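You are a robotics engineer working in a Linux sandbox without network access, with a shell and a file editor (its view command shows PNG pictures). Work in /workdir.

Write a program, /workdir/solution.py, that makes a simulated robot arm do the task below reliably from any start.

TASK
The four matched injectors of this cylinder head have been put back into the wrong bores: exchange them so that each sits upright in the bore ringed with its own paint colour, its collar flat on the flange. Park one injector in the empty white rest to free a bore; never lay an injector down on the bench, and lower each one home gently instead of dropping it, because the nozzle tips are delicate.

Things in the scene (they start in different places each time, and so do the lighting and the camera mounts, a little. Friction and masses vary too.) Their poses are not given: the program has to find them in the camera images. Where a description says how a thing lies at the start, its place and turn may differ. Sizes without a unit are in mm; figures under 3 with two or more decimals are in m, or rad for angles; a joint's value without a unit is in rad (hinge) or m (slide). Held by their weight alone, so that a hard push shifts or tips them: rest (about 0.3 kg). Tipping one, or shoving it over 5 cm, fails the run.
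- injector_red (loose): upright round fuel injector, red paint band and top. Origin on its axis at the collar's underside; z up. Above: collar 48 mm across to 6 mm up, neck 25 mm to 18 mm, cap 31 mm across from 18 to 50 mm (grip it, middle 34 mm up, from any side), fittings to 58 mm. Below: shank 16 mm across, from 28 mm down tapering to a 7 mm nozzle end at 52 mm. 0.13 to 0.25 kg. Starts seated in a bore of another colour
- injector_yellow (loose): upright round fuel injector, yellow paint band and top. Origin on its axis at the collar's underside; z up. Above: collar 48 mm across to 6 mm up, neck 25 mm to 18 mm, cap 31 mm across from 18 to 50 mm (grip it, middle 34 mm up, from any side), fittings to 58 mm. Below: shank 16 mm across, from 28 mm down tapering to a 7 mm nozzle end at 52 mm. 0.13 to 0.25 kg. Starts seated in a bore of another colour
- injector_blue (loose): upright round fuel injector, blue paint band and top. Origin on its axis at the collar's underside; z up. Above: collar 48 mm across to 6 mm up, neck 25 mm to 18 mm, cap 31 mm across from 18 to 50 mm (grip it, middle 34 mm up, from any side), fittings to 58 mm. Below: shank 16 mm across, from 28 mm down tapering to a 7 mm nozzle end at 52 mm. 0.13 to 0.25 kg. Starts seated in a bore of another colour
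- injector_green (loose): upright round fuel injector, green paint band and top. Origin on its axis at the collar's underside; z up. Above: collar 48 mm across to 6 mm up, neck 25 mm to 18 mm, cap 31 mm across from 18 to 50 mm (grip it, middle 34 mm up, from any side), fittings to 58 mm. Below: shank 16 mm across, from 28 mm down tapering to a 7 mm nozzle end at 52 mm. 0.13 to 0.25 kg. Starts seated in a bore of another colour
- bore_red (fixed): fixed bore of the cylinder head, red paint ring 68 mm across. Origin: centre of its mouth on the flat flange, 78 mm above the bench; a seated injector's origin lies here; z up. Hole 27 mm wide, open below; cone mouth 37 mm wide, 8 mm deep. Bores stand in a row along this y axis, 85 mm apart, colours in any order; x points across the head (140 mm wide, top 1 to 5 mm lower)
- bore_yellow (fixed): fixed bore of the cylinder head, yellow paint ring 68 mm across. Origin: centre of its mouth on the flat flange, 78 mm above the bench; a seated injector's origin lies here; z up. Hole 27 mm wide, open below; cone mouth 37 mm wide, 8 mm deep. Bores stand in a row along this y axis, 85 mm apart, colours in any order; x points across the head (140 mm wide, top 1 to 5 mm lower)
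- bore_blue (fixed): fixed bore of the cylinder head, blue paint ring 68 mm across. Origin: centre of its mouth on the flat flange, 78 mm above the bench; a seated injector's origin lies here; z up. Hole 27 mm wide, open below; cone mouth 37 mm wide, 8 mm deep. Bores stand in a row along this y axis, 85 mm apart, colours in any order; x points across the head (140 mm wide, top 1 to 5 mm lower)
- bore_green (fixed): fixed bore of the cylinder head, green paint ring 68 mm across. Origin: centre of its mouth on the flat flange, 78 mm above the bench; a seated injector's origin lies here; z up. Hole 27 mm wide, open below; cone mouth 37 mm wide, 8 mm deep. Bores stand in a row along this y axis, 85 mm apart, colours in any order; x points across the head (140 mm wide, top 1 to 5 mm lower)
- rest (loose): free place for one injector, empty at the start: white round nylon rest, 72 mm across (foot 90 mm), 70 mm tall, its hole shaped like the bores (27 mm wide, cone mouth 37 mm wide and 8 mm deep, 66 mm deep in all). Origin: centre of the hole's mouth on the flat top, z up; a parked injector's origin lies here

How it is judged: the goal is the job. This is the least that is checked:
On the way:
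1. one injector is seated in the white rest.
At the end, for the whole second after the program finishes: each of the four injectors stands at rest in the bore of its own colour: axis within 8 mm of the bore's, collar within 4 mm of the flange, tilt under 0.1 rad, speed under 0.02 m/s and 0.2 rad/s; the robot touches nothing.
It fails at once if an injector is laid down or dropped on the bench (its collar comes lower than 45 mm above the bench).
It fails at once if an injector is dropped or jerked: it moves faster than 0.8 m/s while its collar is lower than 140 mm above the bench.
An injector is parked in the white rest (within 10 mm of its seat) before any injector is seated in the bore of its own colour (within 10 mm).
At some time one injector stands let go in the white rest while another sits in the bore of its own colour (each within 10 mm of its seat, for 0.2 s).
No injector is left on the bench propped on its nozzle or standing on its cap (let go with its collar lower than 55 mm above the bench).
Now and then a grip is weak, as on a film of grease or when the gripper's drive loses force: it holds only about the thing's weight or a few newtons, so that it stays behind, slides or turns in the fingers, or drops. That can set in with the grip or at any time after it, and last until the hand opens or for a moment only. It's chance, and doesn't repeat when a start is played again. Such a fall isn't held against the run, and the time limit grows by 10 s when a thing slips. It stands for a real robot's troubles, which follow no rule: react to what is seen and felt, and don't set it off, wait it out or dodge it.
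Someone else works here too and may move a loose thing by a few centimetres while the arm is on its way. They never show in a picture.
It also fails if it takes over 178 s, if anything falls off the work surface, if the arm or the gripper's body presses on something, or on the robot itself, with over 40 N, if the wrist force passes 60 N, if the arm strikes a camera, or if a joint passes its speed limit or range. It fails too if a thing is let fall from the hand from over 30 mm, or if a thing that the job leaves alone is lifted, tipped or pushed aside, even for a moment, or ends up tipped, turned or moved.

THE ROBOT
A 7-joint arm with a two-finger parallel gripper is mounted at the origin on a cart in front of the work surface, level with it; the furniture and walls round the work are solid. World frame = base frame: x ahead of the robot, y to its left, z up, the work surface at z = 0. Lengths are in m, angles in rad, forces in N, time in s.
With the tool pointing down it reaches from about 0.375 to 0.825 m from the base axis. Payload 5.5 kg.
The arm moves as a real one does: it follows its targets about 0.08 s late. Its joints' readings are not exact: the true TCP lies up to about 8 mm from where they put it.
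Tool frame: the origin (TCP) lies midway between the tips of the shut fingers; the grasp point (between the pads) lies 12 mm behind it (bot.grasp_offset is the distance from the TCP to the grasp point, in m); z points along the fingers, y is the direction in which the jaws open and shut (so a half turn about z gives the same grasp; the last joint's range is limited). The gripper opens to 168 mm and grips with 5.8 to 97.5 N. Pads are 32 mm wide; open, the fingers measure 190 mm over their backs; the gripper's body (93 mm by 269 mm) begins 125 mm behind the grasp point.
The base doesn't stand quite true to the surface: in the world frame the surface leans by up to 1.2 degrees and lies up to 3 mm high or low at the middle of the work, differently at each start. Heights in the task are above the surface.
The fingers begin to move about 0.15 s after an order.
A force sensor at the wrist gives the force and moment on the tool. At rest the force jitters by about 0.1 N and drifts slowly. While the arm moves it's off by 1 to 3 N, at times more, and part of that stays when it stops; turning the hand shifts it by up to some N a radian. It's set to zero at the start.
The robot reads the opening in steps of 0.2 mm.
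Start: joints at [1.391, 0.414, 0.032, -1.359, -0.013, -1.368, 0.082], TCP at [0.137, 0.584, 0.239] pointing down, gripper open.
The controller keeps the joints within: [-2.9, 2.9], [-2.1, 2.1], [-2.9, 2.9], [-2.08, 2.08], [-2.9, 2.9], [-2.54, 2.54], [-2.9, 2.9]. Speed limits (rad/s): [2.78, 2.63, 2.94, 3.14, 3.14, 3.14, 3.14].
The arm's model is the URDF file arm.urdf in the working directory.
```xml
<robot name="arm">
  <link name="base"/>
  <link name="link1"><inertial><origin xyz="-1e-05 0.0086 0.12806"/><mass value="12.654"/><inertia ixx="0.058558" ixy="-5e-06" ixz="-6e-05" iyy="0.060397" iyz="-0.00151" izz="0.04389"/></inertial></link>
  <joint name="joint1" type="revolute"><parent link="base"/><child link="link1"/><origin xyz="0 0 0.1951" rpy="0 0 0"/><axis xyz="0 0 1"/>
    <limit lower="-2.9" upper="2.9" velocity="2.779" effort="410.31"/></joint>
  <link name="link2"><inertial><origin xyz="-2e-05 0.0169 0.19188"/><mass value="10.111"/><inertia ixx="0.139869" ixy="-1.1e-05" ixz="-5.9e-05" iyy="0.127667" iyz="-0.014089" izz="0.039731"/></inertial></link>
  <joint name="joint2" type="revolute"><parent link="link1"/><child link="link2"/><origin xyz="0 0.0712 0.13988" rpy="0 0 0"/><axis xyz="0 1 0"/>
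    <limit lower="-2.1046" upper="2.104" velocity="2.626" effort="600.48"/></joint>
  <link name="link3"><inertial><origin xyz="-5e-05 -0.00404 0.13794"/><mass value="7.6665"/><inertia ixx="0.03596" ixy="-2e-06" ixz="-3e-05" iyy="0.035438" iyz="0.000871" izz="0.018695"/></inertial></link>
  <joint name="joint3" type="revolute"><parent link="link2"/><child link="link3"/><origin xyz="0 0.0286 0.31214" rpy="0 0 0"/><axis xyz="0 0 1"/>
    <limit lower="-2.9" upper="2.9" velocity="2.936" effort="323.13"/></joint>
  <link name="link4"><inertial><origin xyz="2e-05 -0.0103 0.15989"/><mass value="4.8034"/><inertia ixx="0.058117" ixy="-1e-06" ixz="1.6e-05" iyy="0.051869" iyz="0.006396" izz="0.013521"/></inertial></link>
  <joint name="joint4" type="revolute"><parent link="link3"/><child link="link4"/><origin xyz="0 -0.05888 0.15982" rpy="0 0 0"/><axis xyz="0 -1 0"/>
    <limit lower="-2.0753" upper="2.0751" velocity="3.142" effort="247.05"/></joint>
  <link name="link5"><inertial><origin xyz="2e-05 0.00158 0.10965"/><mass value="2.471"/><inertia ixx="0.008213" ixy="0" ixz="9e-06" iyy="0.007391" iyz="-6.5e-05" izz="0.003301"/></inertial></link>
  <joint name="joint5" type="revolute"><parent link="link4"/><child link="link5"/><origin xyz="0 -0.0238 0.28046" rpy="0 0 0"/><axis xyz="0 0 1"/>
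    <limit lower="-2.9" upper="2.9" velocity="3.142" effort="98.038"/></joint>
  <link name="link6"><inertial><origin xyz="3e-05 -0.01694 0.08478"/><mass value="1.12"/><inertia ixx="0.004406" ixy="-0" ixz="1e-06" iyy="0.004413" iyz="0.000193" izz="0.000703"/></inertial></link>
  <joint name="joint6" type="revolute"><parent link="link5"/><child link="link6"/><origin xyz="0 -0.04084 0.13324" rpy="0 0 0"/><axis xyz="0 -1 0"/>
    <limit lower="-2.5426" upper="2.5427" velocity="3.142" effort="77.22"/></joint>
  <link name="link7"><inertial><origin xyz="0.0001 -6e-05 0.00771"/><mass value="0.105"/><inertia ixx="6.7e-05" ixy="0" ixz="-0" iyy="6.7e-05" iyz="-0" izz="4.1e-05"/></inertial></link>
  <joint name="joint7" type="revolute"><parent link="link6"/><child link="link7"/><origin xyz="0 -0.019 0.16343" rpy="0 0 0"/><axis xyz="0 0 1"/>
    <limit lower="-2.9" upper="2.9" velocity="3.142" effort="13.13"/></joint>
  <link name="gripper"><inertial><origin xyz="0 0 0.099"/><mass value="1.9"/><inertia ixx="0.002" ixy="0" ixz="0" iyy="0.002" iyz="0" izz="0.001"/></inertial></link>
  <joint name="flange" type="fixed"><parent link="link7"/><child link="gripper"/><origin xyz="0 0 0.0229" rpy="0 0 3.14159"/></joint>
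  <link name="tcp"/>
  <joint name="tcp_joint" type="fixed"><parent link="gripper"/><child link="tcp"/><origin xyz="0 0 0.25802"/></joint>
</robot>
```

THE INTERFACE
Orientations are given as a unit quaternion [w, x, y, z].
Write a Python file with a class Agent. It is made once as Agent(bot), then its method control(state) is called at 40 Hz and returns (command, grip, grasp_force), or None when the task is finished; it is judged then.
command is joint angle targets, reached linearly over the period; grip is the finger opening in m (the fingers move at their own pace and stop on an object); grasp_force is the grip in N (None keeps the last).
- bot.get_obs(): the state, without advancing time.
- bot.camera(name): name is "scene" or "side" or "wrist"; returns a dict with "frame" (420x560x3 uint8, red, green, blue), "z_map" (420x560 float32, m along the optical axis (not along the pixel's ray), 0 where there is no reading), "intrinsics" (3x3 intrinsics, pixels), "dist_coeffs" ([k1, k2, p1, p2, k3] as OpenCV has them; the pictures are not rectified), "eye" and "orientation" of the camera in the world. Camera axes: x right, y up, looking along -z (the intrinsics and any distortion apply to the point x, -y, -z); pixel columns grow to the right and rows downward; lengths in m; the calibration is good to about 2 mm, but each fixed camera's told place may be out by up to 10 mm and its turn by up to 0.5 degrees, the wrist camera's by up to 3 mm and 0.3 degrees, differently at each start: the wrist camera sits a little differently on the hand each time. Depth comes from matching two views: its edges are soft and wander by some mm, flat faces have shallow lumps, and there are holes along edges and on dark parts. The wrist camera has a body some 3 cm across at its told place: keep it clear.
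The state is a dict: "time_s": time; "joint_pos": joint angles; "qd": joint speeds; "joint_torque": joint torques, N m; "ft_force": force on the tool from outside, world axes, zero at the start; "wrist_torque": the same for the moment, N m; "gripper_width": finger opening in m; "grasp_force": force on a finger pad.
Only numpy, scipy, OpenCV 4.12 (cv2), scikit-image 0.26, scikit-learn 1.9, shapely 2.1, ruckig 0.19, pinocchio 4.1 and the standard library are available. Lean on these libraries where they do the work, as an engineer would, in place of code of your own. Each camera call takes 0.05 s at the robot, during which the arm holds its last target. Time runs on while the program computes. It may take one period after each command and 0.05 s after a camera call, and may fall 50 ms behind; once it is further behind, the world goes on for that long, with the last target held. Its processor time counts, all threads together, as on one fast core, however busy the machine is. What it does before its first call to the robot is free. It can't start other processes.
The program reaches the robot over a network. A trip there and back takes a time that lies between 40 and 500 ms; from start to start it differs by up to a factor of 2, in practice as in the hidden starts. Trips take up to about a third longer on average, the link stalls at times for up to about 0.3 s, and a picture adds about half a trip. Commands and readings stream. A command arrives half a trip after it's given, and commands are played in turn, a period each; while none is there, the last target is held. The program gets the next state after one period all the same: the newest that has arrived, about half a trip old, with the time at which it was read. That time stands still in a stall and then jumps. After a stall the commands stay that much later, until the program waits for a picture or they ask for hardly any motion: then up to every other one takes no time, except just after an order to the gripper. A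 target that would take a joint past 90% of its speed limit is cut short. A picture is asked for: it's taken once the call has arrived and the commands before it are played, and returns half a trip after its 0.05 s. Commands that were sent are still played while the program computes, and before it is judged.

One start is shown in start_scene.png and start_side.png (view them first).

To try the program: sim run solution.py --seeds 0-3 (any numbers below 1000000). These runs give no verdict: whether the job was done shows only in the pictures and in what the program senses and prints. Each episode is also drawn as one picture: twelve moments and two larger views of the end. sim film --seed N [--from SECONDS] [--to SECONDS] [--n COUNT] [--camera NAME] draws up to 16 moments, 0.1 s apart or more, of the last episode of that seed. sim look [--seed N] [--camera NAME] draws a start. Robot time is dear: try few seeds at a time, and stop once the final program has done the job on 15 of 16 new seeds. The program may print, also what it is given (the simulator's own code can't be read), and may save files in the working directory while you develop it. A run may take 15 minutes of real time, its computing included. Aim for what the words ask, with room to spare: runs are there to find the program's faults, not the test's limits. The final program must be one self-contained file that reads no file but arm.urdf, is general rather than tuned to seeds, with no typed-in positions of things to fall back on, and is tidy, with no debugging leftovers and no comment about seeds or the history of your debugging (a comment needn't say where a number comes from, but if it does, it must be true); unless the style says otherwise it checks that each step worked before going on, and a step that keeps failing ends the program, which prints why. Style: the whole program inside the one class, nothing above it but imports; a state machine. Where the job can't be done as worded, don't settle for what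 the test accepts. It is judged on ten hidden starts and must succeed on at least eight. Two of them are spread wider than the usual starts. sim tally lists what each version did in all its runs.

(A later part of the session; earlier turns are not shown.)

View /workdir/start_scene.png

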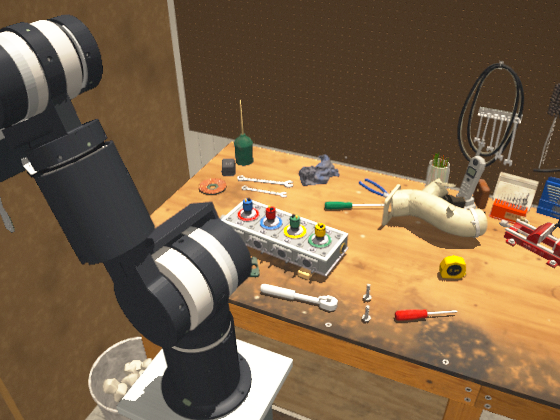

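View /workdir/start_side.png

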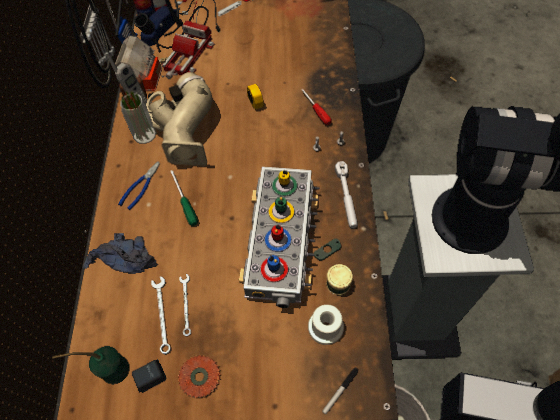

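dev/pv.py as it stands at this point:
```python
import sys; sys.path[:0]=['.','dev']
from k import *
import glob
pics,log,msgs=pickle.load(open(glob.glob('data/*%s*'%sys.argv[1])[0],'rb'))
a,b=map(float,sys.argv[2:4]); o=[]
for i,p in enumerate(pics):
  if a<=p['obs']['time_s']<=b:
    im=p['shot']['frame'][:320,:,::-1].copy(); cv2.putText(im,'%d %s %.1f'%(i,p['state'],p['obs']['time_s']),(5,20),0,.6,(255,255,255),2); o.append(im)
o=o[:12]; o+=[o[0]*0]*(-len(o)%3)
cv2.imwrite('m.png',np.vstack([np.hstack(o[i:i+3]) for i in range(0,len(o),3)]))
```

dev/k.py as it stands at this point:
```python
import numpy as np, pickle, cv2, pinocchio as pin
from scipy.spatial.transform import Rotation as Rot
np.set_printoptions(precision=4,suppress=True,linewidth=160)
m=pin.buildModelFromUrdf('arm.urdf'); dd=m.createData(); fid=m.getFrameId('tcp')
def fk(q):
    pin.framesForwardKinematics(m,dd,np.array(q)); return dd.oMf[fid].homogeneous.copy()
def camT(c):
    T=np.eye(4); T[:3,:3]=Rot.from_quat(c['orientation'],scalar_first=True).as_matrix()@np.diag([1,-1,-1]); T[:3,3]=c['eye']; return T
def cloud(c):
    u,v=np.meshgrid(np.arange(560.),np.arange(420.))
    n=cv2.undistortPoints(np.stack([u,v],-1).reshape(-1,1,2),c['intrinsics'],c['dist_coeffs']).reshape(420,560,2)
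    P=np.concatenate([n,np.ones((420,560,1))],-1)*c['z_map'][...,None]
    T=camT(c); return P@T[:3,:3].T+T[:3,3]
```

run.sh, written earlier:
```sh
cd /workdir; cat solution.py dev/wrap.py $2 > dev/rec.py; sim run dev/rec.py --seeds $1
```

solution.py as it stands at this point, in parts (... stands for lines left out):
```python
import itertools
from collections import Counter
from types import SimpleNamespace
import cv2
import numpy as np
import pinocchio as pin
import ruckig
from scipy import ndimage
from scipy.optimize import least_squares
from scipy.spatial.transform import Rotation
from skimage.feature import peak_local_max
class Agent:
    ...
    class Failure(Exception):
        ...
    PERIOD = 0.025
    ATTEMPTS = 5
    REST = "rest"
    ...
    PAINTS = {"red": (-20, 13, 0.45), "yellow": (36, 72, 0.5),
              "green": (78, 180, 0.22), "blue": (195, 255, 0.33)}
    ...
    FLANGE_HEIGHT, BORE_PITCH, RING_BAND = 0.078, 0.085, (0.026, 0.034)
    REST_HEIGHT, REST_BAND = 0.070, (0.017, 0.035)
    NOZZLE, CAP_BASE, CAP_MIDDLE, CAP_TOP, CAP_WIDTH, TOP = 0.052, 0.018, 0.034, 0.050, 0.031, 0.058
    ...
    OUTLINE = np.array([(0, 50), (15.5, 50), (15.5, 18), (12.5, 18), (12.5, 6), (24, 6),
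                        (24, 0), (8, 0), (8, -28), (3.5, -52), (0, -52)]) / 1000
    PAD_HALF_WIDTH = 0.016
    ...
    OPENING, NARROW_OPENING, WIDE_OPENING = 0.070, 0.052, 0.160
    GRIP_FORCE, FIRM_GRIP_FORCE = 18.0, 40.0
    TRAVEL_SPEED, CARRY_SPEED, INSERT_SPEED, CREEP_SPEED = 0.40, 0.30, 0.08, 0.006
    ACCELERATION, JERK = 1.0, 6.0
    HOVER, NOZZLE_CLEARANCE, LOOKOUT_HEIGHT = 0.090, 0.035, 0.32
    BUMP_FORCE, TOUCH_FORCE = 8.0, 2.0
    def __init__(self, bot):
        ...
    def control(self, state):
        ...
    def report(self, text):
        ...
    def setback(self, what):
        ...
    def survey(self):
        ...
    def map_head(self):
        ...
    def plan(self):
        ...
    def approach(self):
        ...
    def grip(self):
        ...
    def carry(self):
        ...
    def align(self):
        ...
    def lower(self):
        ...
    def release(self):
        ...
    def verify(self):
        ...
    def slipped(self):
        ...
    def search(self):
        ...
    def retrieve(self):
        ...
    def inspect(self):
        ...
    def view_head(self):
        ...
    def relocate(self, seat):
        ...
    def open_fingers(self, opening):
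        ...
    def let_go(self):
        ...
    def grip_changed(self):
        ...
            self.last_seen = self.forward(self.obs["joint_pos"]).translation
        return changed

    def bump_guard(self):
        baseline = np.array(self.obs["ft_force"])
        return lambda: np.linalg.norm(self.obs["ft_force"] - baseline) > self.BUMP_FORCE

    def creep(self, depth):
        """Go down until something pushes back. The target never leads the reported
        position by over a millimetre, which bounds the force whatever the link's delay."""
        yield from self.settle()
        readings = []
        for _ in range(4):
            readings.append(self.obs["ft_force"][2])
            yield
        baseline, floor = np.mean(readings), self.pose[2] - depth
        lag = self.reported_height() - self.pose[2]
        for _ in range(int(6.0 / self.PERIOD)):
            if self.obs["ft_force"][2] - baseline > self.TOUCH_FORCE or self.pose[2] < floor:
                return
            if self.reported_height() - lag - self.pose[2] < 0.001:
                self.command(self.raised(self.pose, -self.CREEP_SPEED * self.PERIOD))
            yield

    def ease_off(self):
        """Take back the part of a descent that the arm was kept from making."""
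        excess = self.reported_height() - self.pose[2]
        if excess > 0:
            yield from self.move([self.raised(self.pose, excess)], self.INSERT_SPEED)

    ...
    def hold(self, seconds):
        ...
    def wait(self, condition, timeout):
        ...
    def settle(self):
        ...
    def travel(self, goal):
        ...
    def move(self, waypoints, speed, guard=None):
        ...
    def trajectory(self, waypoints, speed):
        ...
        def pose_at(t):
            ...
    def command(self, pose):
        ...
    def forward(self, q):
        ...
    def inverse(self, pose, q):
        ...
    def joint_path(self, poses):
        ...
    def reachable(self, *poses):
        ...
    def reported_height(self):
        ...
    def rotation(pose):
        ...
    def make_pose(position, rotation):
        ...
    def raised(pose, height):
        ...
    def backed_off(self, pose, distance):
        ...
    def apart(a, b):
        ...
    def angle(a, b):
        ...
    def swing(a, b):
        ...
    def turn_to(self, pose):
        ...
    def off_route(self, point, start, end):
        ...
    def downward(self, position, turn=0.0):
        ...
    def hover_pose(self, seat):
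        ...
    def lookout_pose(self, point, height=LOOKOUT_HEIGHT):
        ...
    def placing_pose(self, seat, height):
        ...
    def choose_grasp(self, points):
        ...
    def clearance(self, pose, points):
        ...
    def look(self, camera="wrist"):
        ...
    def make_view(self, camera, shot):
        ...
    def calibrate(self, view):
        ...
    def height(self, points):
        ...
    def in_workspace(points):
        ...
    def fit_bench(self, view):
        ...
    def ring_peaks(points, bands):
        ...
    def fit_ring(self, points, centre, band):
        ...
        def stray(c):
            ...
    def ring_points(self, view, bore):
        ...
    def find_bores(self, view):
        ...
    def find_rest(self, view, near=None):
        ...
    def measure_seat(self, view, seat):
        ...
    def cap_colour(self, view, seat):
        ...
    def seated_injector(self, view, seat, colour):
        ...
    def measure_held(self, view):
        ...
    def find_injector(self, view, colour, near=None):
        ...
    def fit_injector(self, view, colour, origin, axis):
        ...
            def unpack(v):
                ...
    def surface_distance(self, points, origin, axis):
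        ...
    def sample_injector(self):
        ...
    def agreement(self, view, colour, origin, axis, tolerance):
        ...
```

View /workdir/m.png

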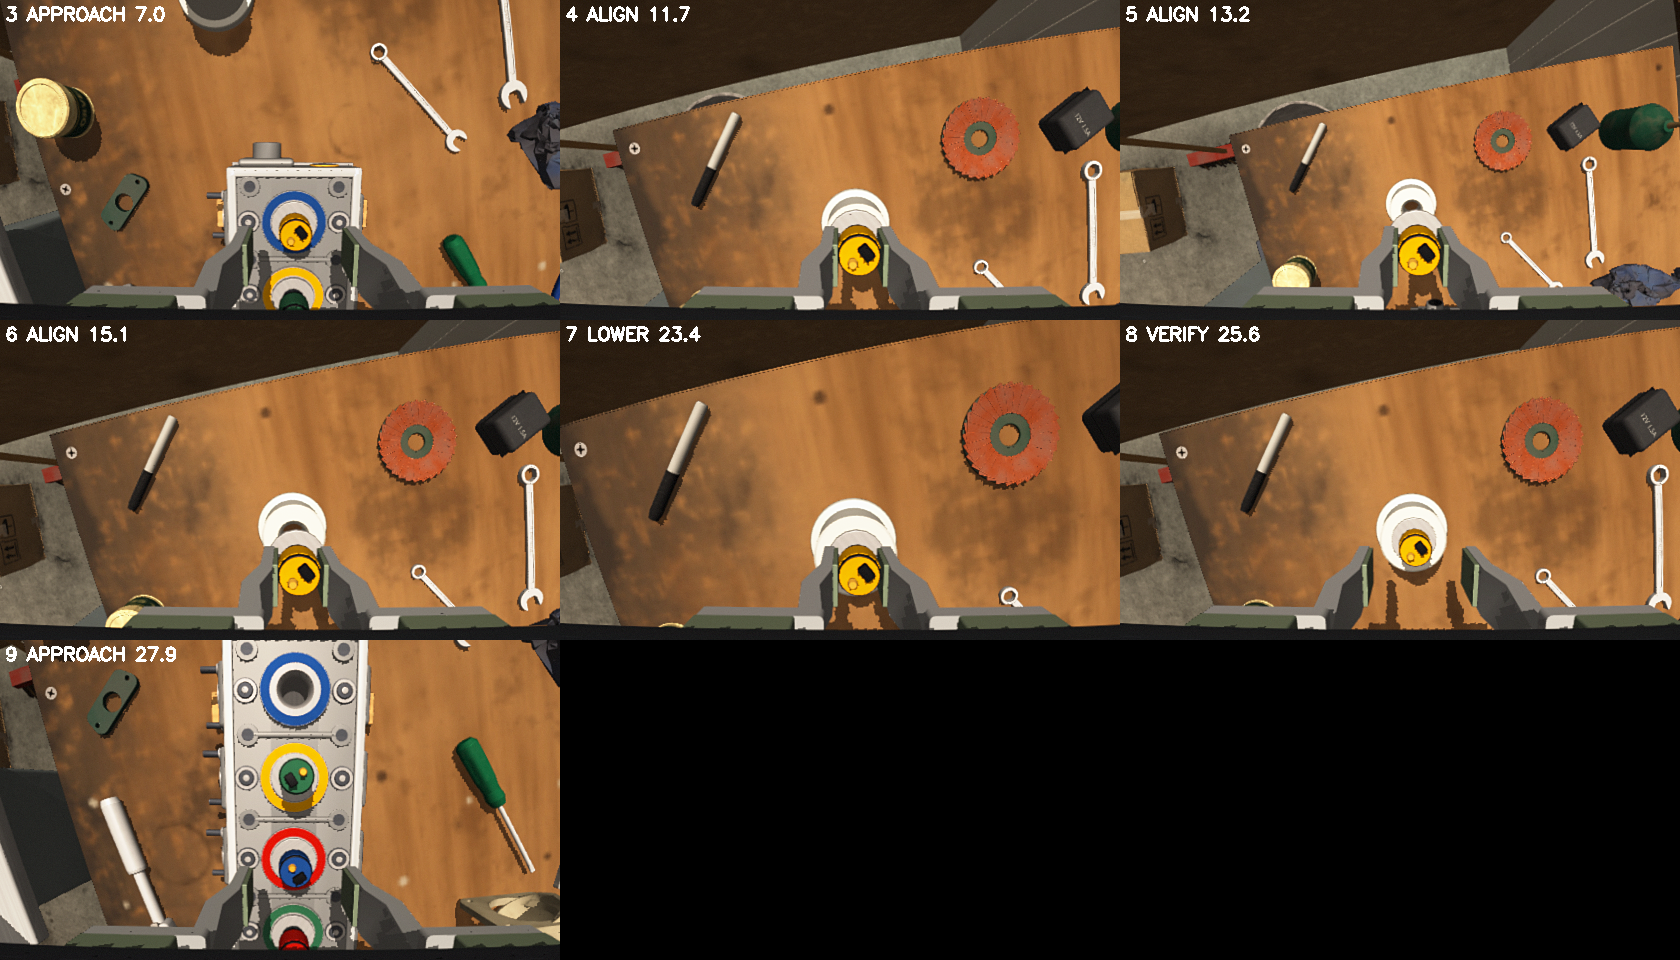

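```bash
cd /workdir; python3 - <<'E'
s=open('solution.py').read()
a=s.index('    def creep(self'); b=s.index('    def ease_off')
s=s[:a]+'''    def creep(self, depth):
        """Go down until something pushes back. Once the target leads the reported position
        by a millimetre it all but stops, which bounds the force whatever the link's delay."""
        yield from self.settle()
        readings = []
        for _ in range(4):
            readings.append(self.obs["ft_force"][2])
            yield
        baseline, floor = np.mean(readings), self.pose[2] - depth
        while self.obs["ft_force"][2] - baseline < self.TOUCH_FORCE and self.pose[2] > floor:
            leading = self.reported_height() - self.pose[2] > 0.001
            self.command(self.raised(self.pose, -self.CREEP_SPEED * self.PERIOD * (0.15 if leading else 1.0)))
            yield

'''+s[b:]
open('solution.py','w').write(s)
E
cat > dev/drop.py <<'E'

_Rec = Agent
class Agent(_Rec):
    # dev only: lets go in mid-carry to exercise the recovery
    def __init__(s,bot):
        super().__init__(bot); s.done=set(); s.burst=0; s.frac=None; s.rng=np.random.default_rng()
    def control(s,st):
        r=super().control(st)
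        if r is None: return r
        key=(s.colour,s.target)
        if s.state=='CARRY' and s.source and key not in s.done and len(s.done)<3:
            if s.frac is None: s.frac=s.rng.uniform(.15,.8)
            a,b=s.seats[s.source],s.seats[s.target]
            if s.apart(s.pose,a)>s.frac*s.apart(a,b):
                s.done.add(key); s.burst=10; print('DROP',st['time_s'],s.pose.round(3)); s.frac=None
        if s.burst:
            s.burst-=1; return r[0],0.045,r[2]
        return r
E
time bash dev/run.sh 3 dev/drop.py
```

```text
seed 3: ran (41.72 s, 2.11 s of it while the program computed)
  peaks (forces smoothed over 0.04 s; joint_speed as a share of its limit): {'wrist_N': 3.98, 'joint_speed': 0.34}; upsets: ['rest was moved 25 mm at 10.9 s']
  printed:
    [  5.0 s] bores hold red: blue, yellow: green, green: yellow, blue: red
    [  5.2 s] red injector: blue -> rest
    DROP 10.9167 [ 0.558  0.209  0.183  1.61  -0.008 -0.006]
    [ 11.5 s] the red injector slipped
    [ 23.3 s] the red injector is not lying still
    [ 27.0 s] the red injector is not lying still
    [ 30.6 s] the red injector is not lying still
    [ 34.2 s] the red injector is not lying still
    [ 40.2 s] giving up in RETRIEVE: the red injector is not lying still (5 times)
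    data/r_215609_671.pkl shift [-0.0001 -0.0014  0.    ]
seed 3 drawn, picture: /workdir/pics/film_5_3.png
1 run

real	1m42.022s
user	0m0.039s
sys	0m0.008s
```

```bash
cd /workdir; python3 dev/pv.py 215609 11 45
```

View /workdir/m.png

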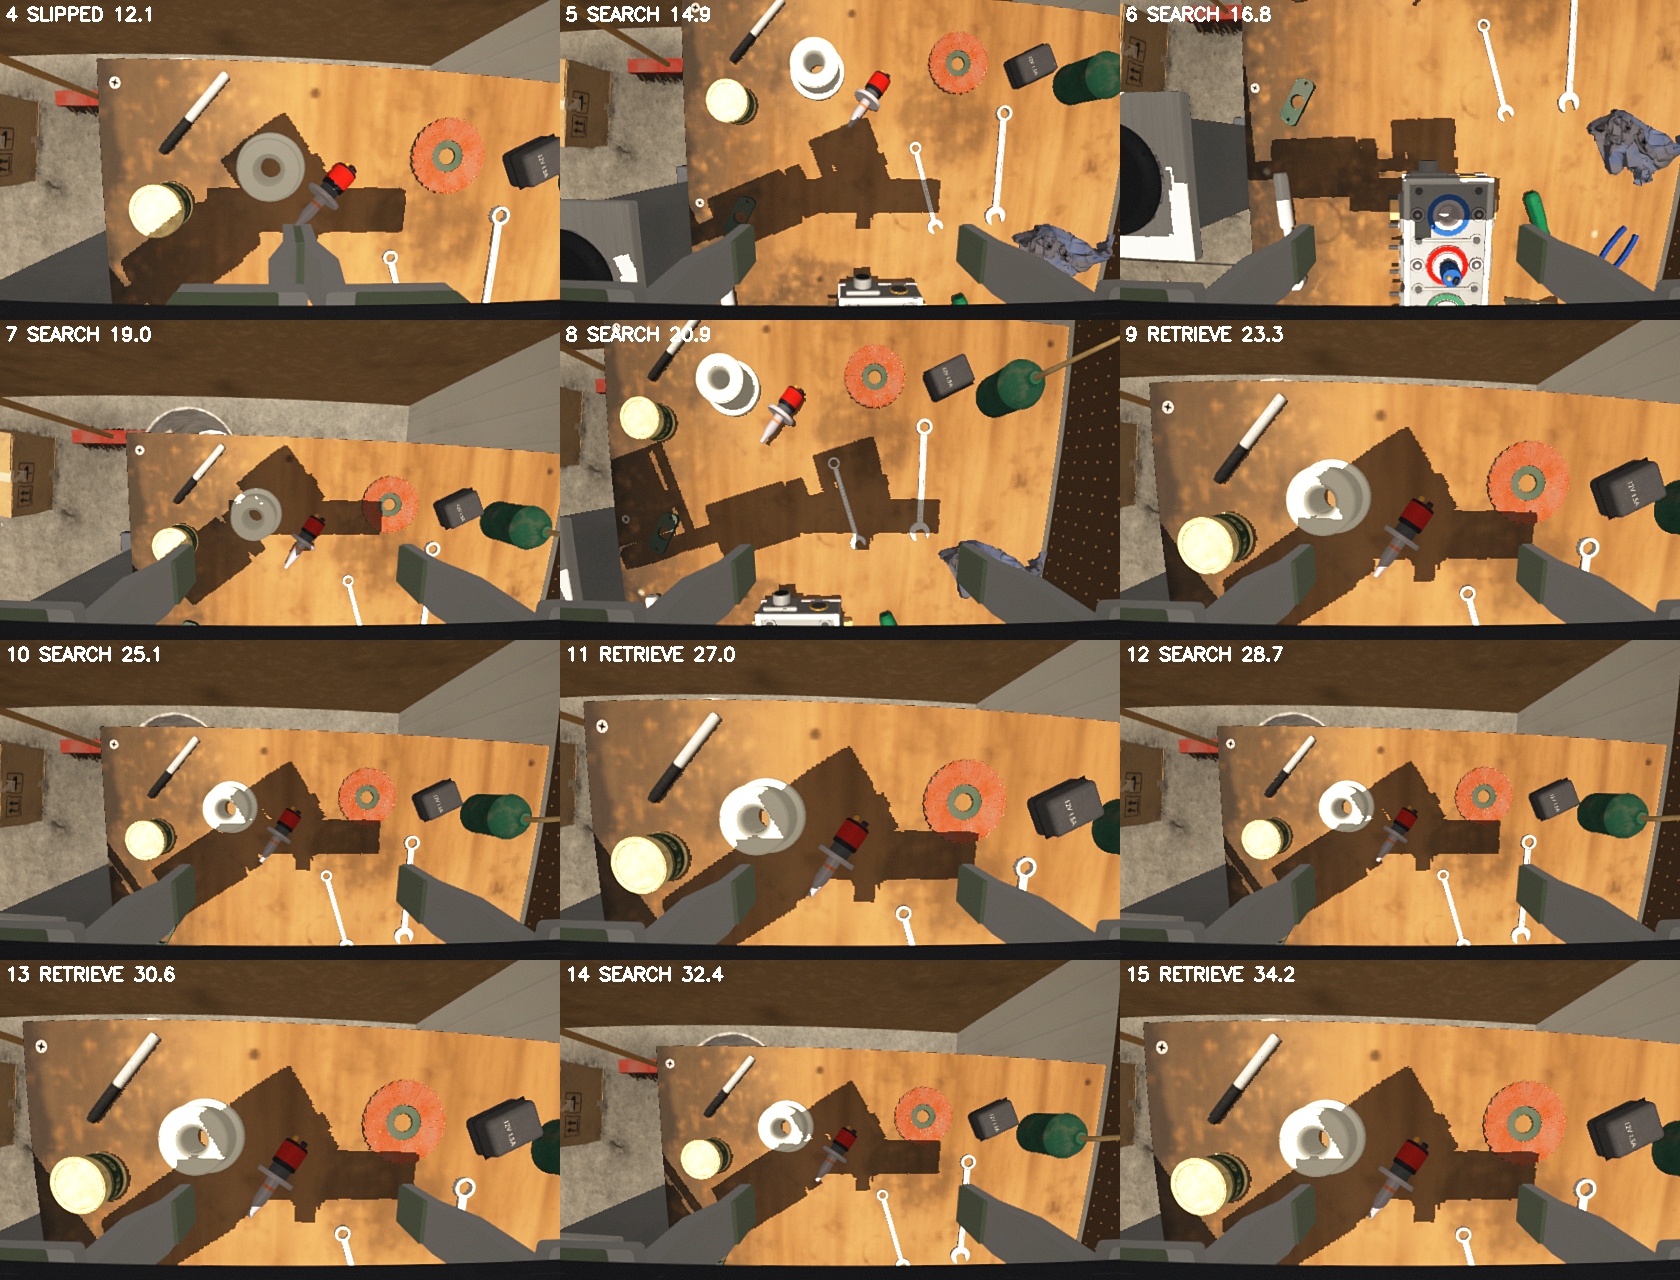

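```bash
cd /workdir; cat > dev/rp.py <<'E'
import sys,time,glob; sys.path[:0]=['.','dev']
from k import *
import solution
from types import SimpleNamespace as NS
def load(tag):
  pics,log,msgs=pickle.load(open(glob.glob('data/*%s*'%tag)[0],'rb'))
  A=solution.Agent(NS(grasp_offset=.0115)); A.obs=pics[0]['obs']; A.calibrate(A.make_view('wrist',pics[0]['shot']))
  def at(i):
    p=pics[i]
    for k in('obs','seats','bench','up','colour','target','source','occupant','pose','q','row_yaw'): setattr(A,k,dict(p[k]) if isinstance(p[k],dict) else p[k])
    if p['held']: A.held=NS(**p['held'])
    return A.make_view(p['cam'],p['shot'])
  return A,at,pics
def draw(A,v,f,col=(0,255,0),S=6,R=45):
  def pr(P): return cv2.projectPoints((P-v.eye.translation)@v.eye.rotation,np.zeros(3),np.zeros(3),v.shot['intrinsics'],v.shot['dist_coeffs'])[0][:,0]
  c=np.clip(pr(f.origin[None])[0].astype(int),R,[560-R,420-R]); sl=np.s_[c[1]-R:c[1]+R,c[0]-R:c[0]+R]
  im=cv2.resize(v.shot['frame'][sl][...,::-1],None,fx=S,fy=S,interpolation=0)
  z=v.shot['z_map'][sl]; zc=(f.origin-v.eye.translation)@v.eye.rotation[:,2]
  h=cv2.applyColorMap((np.clip((zc+.04-z)/.08,0,1)*255).astype(np.uint8),cv2.COLORMAP_TURBO);h[z==0]=0;h=cv2.resize(h,None,fx=S,fy=S,interpolation=0)
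  s=np.cross(f.axis,f.origin-v.eye.translation);s/=np.linalg.norm(s)
  for sg in(1,-1):
    P=f.origin+np.outer(A.OUTLINE[:,1],f.axis)+sg*np.outer(A.OUTLINE[:,0],s)
    for I in(im,h): cv2.polylines(I,[((pr(P)-c+R+.5)*S).astype(np.int32)],False,col,1)
  return np.hstack([im,h])
E
cat > dev/t1.py <<'E'
from rp import *
A,at,pics=load('215609'); o=[]
oa=A.agreement
def ag(v,c,og,ax,t):
  r=oa(v,c,og,ax,t)
  if t<.005: print('    ',og,ax,np.round(r,2)); L.append(NS(origin=og,axis=ax,score=r[0]))
  return r
A.agreement=ag
for i in(4,5,7,8,9,10):
  L=[];v=at(i); print(i); print(A.find_injector(v,'red')); o.append(draw(A,v,max(L,key=lambda f:f.score),S=4))
cv2.imwrite('m.png',np.vstack([np.hstack(o[i:i+2]) for i in range(0,6,2)]))
E
cd /workdir; PYTHONPATH=dev python3 dev/t1.py
```

View /workdir/m.png

```text
Traceback (most recent call last):
  File "/workdir/dev/t1.py", line 1, in <module>
    from rp import *
  File "/workdir/dev/rp.py", line 2, in <module>
    from k import *
  File "/workdir/dev/k.py", line 1, in <module>
    import numpy as np, pickle, cv2, pinocchio as pin
ModuleNotFoundError: No module named 'cv2'
```

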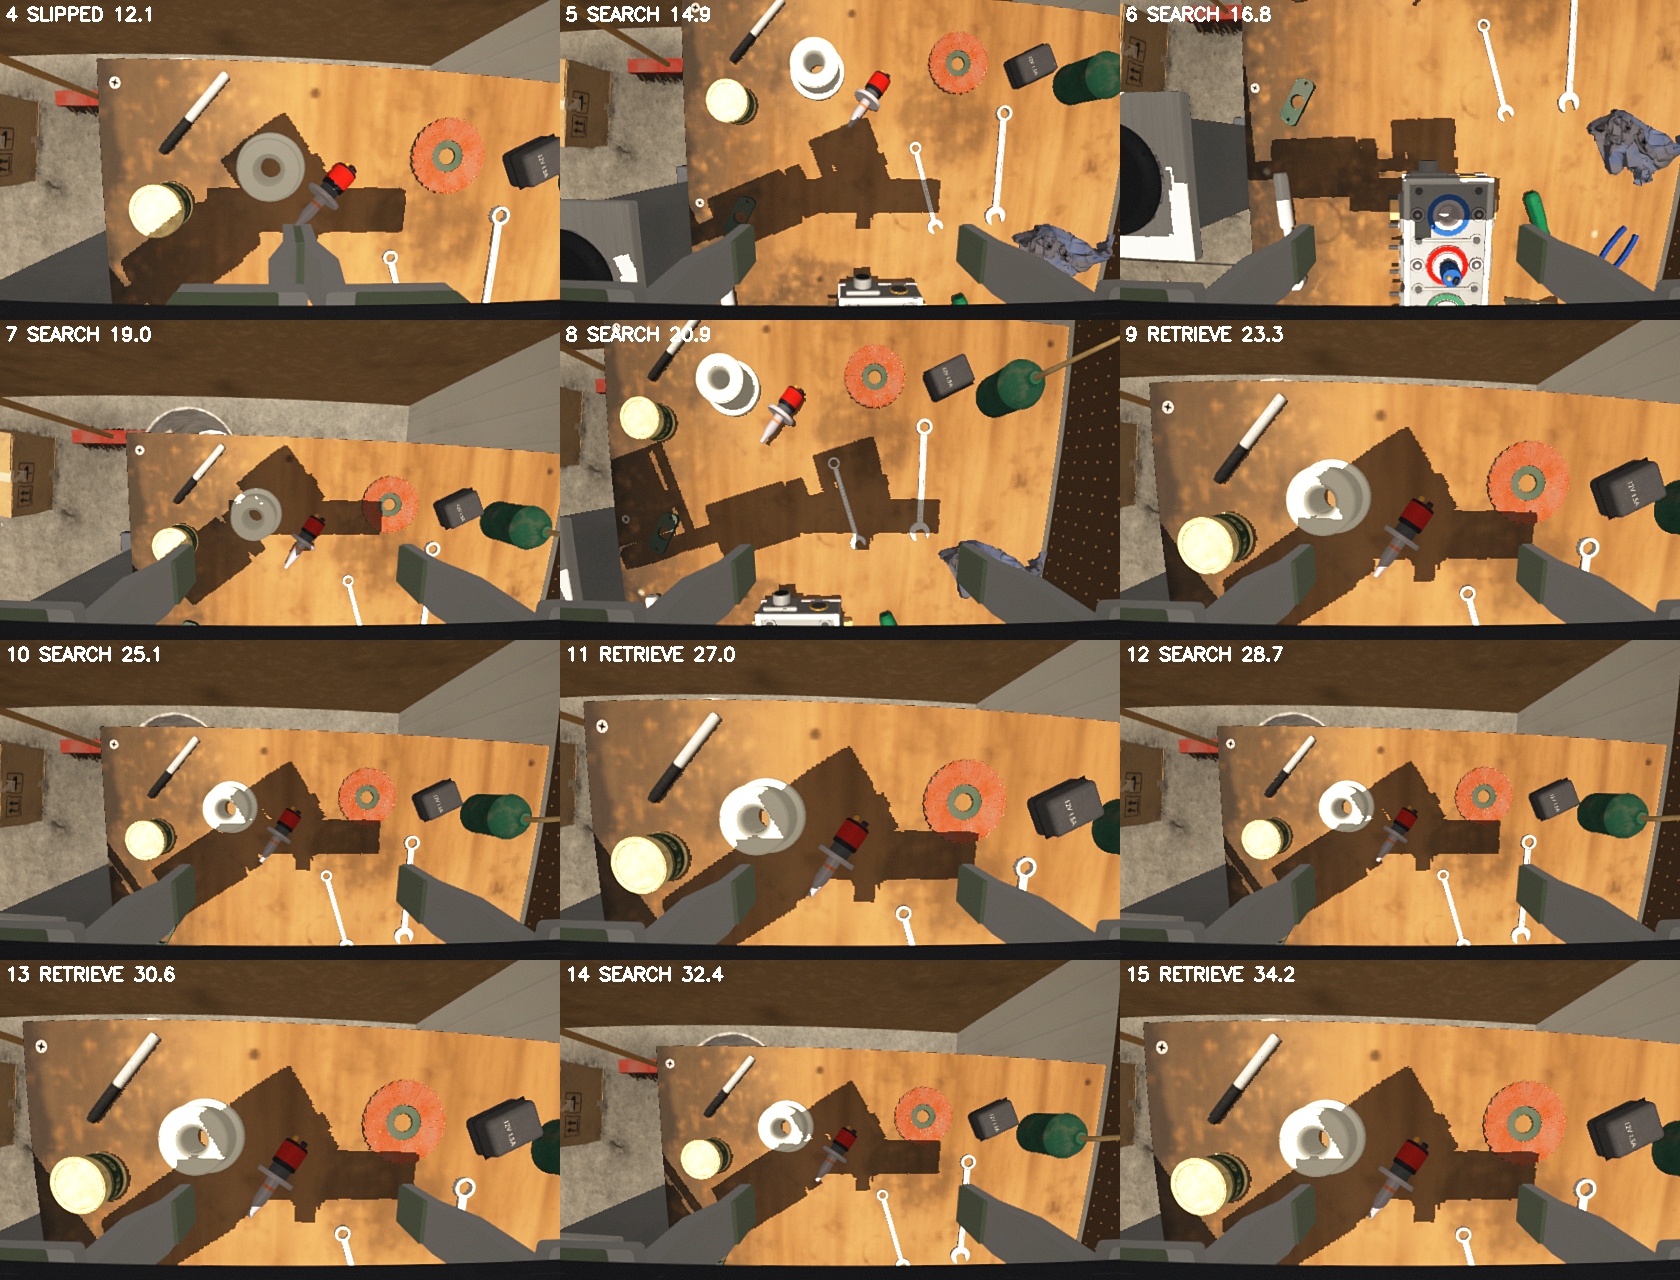

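```bash
cd /workdir; python3 dev/t1.py
```

View /workdir/m.png

```text
4
     [0.5643 0.3555 0.02  ] [ 0.6394  0.7482 -0.1773] [0.62 0.1 ]
     [ 0.6047  0.3955 -0.0145] [-0.4624 -0.3214  0.8264] [0.18 0.08]
     [ 0.5807  0.4007 -0.0146] [ 0.1965 -0.5069  0.8393] [0.14 0.16]
     [ 0.6081  0.3835 -0.0144] [-0.5485 -0.0159  0.836 ] [0.2  0.11]
namespace(origin=array([0.5643, 0.3555, 0.02  ]), axis=array([ 0.6394,  0.7482, -0.1773]), score=np.float64(0.6171428571428572))
5
     [ 0.617   0.3875 -0.0148] [-0.5602 -0.2705  0.783 ] [0.13 0.13]
     [ 0.5996  0.3987 -0.0149] [-0.0304 -0.6047  0.7959] [0.13 0.13]
     [ 0.6047  0.3944 -0.0133] [-0.1814 -0.5362  0.8244] [0.06 0.16]
     [ 0.6127  0.3713 -0.0147] [-0.517   0.1022  0.8499] [0.12 0.15]
None
7
     [0.5784 0.3452 0.0206] [ 0.565   0.806  -0.1768] [0.31 0.23]
     [ 0.5826  0.3832 -0.0145] [ 0.3782 -0.3459  0.8587] [0.16 0.15]
     [ 0.6134  0.3847 -0.0131] [-0.4882 -0.2592  0.8334] [0.12 0.13]
     [ 0.6184  0.3754 -0.0136] [-0.5775  0.0068  0.8164] [0.16 0.12]
None
8
     [ 0.5905  0.3939 -0.0131] [ 0.1781 -0.5498  0.8161] [0.21 0.08]
     [0.5774 0.3462 0.021 ] [ 0.5303  0.8283 -0.1806] [0.53 0.17]
     [ 0.6147  0.3856 -0.0139] [-0.5063 -0.2657  0.8204] [0.15 0.12]
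     [0.5774 0.346  0.0209] [ 0.5285  0.8298 -0.1792] [0.48 0.18]
namespace(origin=array([ 0.5905,  0.3939, -0.0131]), axis=array([ 0.1781, -0.5498,  0.8161]), score=np.float64(0.20618556701030927))
9
     [0.5797 0.3455 0.0205] [ 0.5314  0.8279 -0.1794] [0.61 0.11]
     [ 0.6145  0.3739 -0.013 ] [-0.5037  0.0001  0.8639] [0.14 0.14]
     [ 0.59    0.3905 -0.014 ] [ 0.2158 -0.4783  0.8513] [0.14 0.14]
     [ 0.6148  0.3834 -0.0136] [-0.4924 -0.2322  0.8388] [0.1  0.12]
namespace(origin=array([0.5797, 0.3455, 0.0205]), axis=array([ 0.5314,  0.8279, -0.1794]), score=np.float64(0.6136363636363636))
10
     [0.578  0.345  0.0207] [ 0.5344  0.8245 -0.186 ] [0.42 0.18]
     [ 0.6132  0.3844 -0.0137] [-0.4697 -0.2525  0.846 ] [0.13 0.14]
     [ 0.5969  0.393  -0.0145] [ 0.024  -0.5326  0.846 ] [0.2 0.1]
     [ 0.5893  0.3908 -0.0142] [ 0.2359 -0.4756  0.8474] [0.17 0.13]
namespace(origin=array([ 0.5969,  0.393 , -0.0145]), axis=array([ 0.024 , -0.5326,  0.846 ]), score=np.float64(0.20075757575757575))
```

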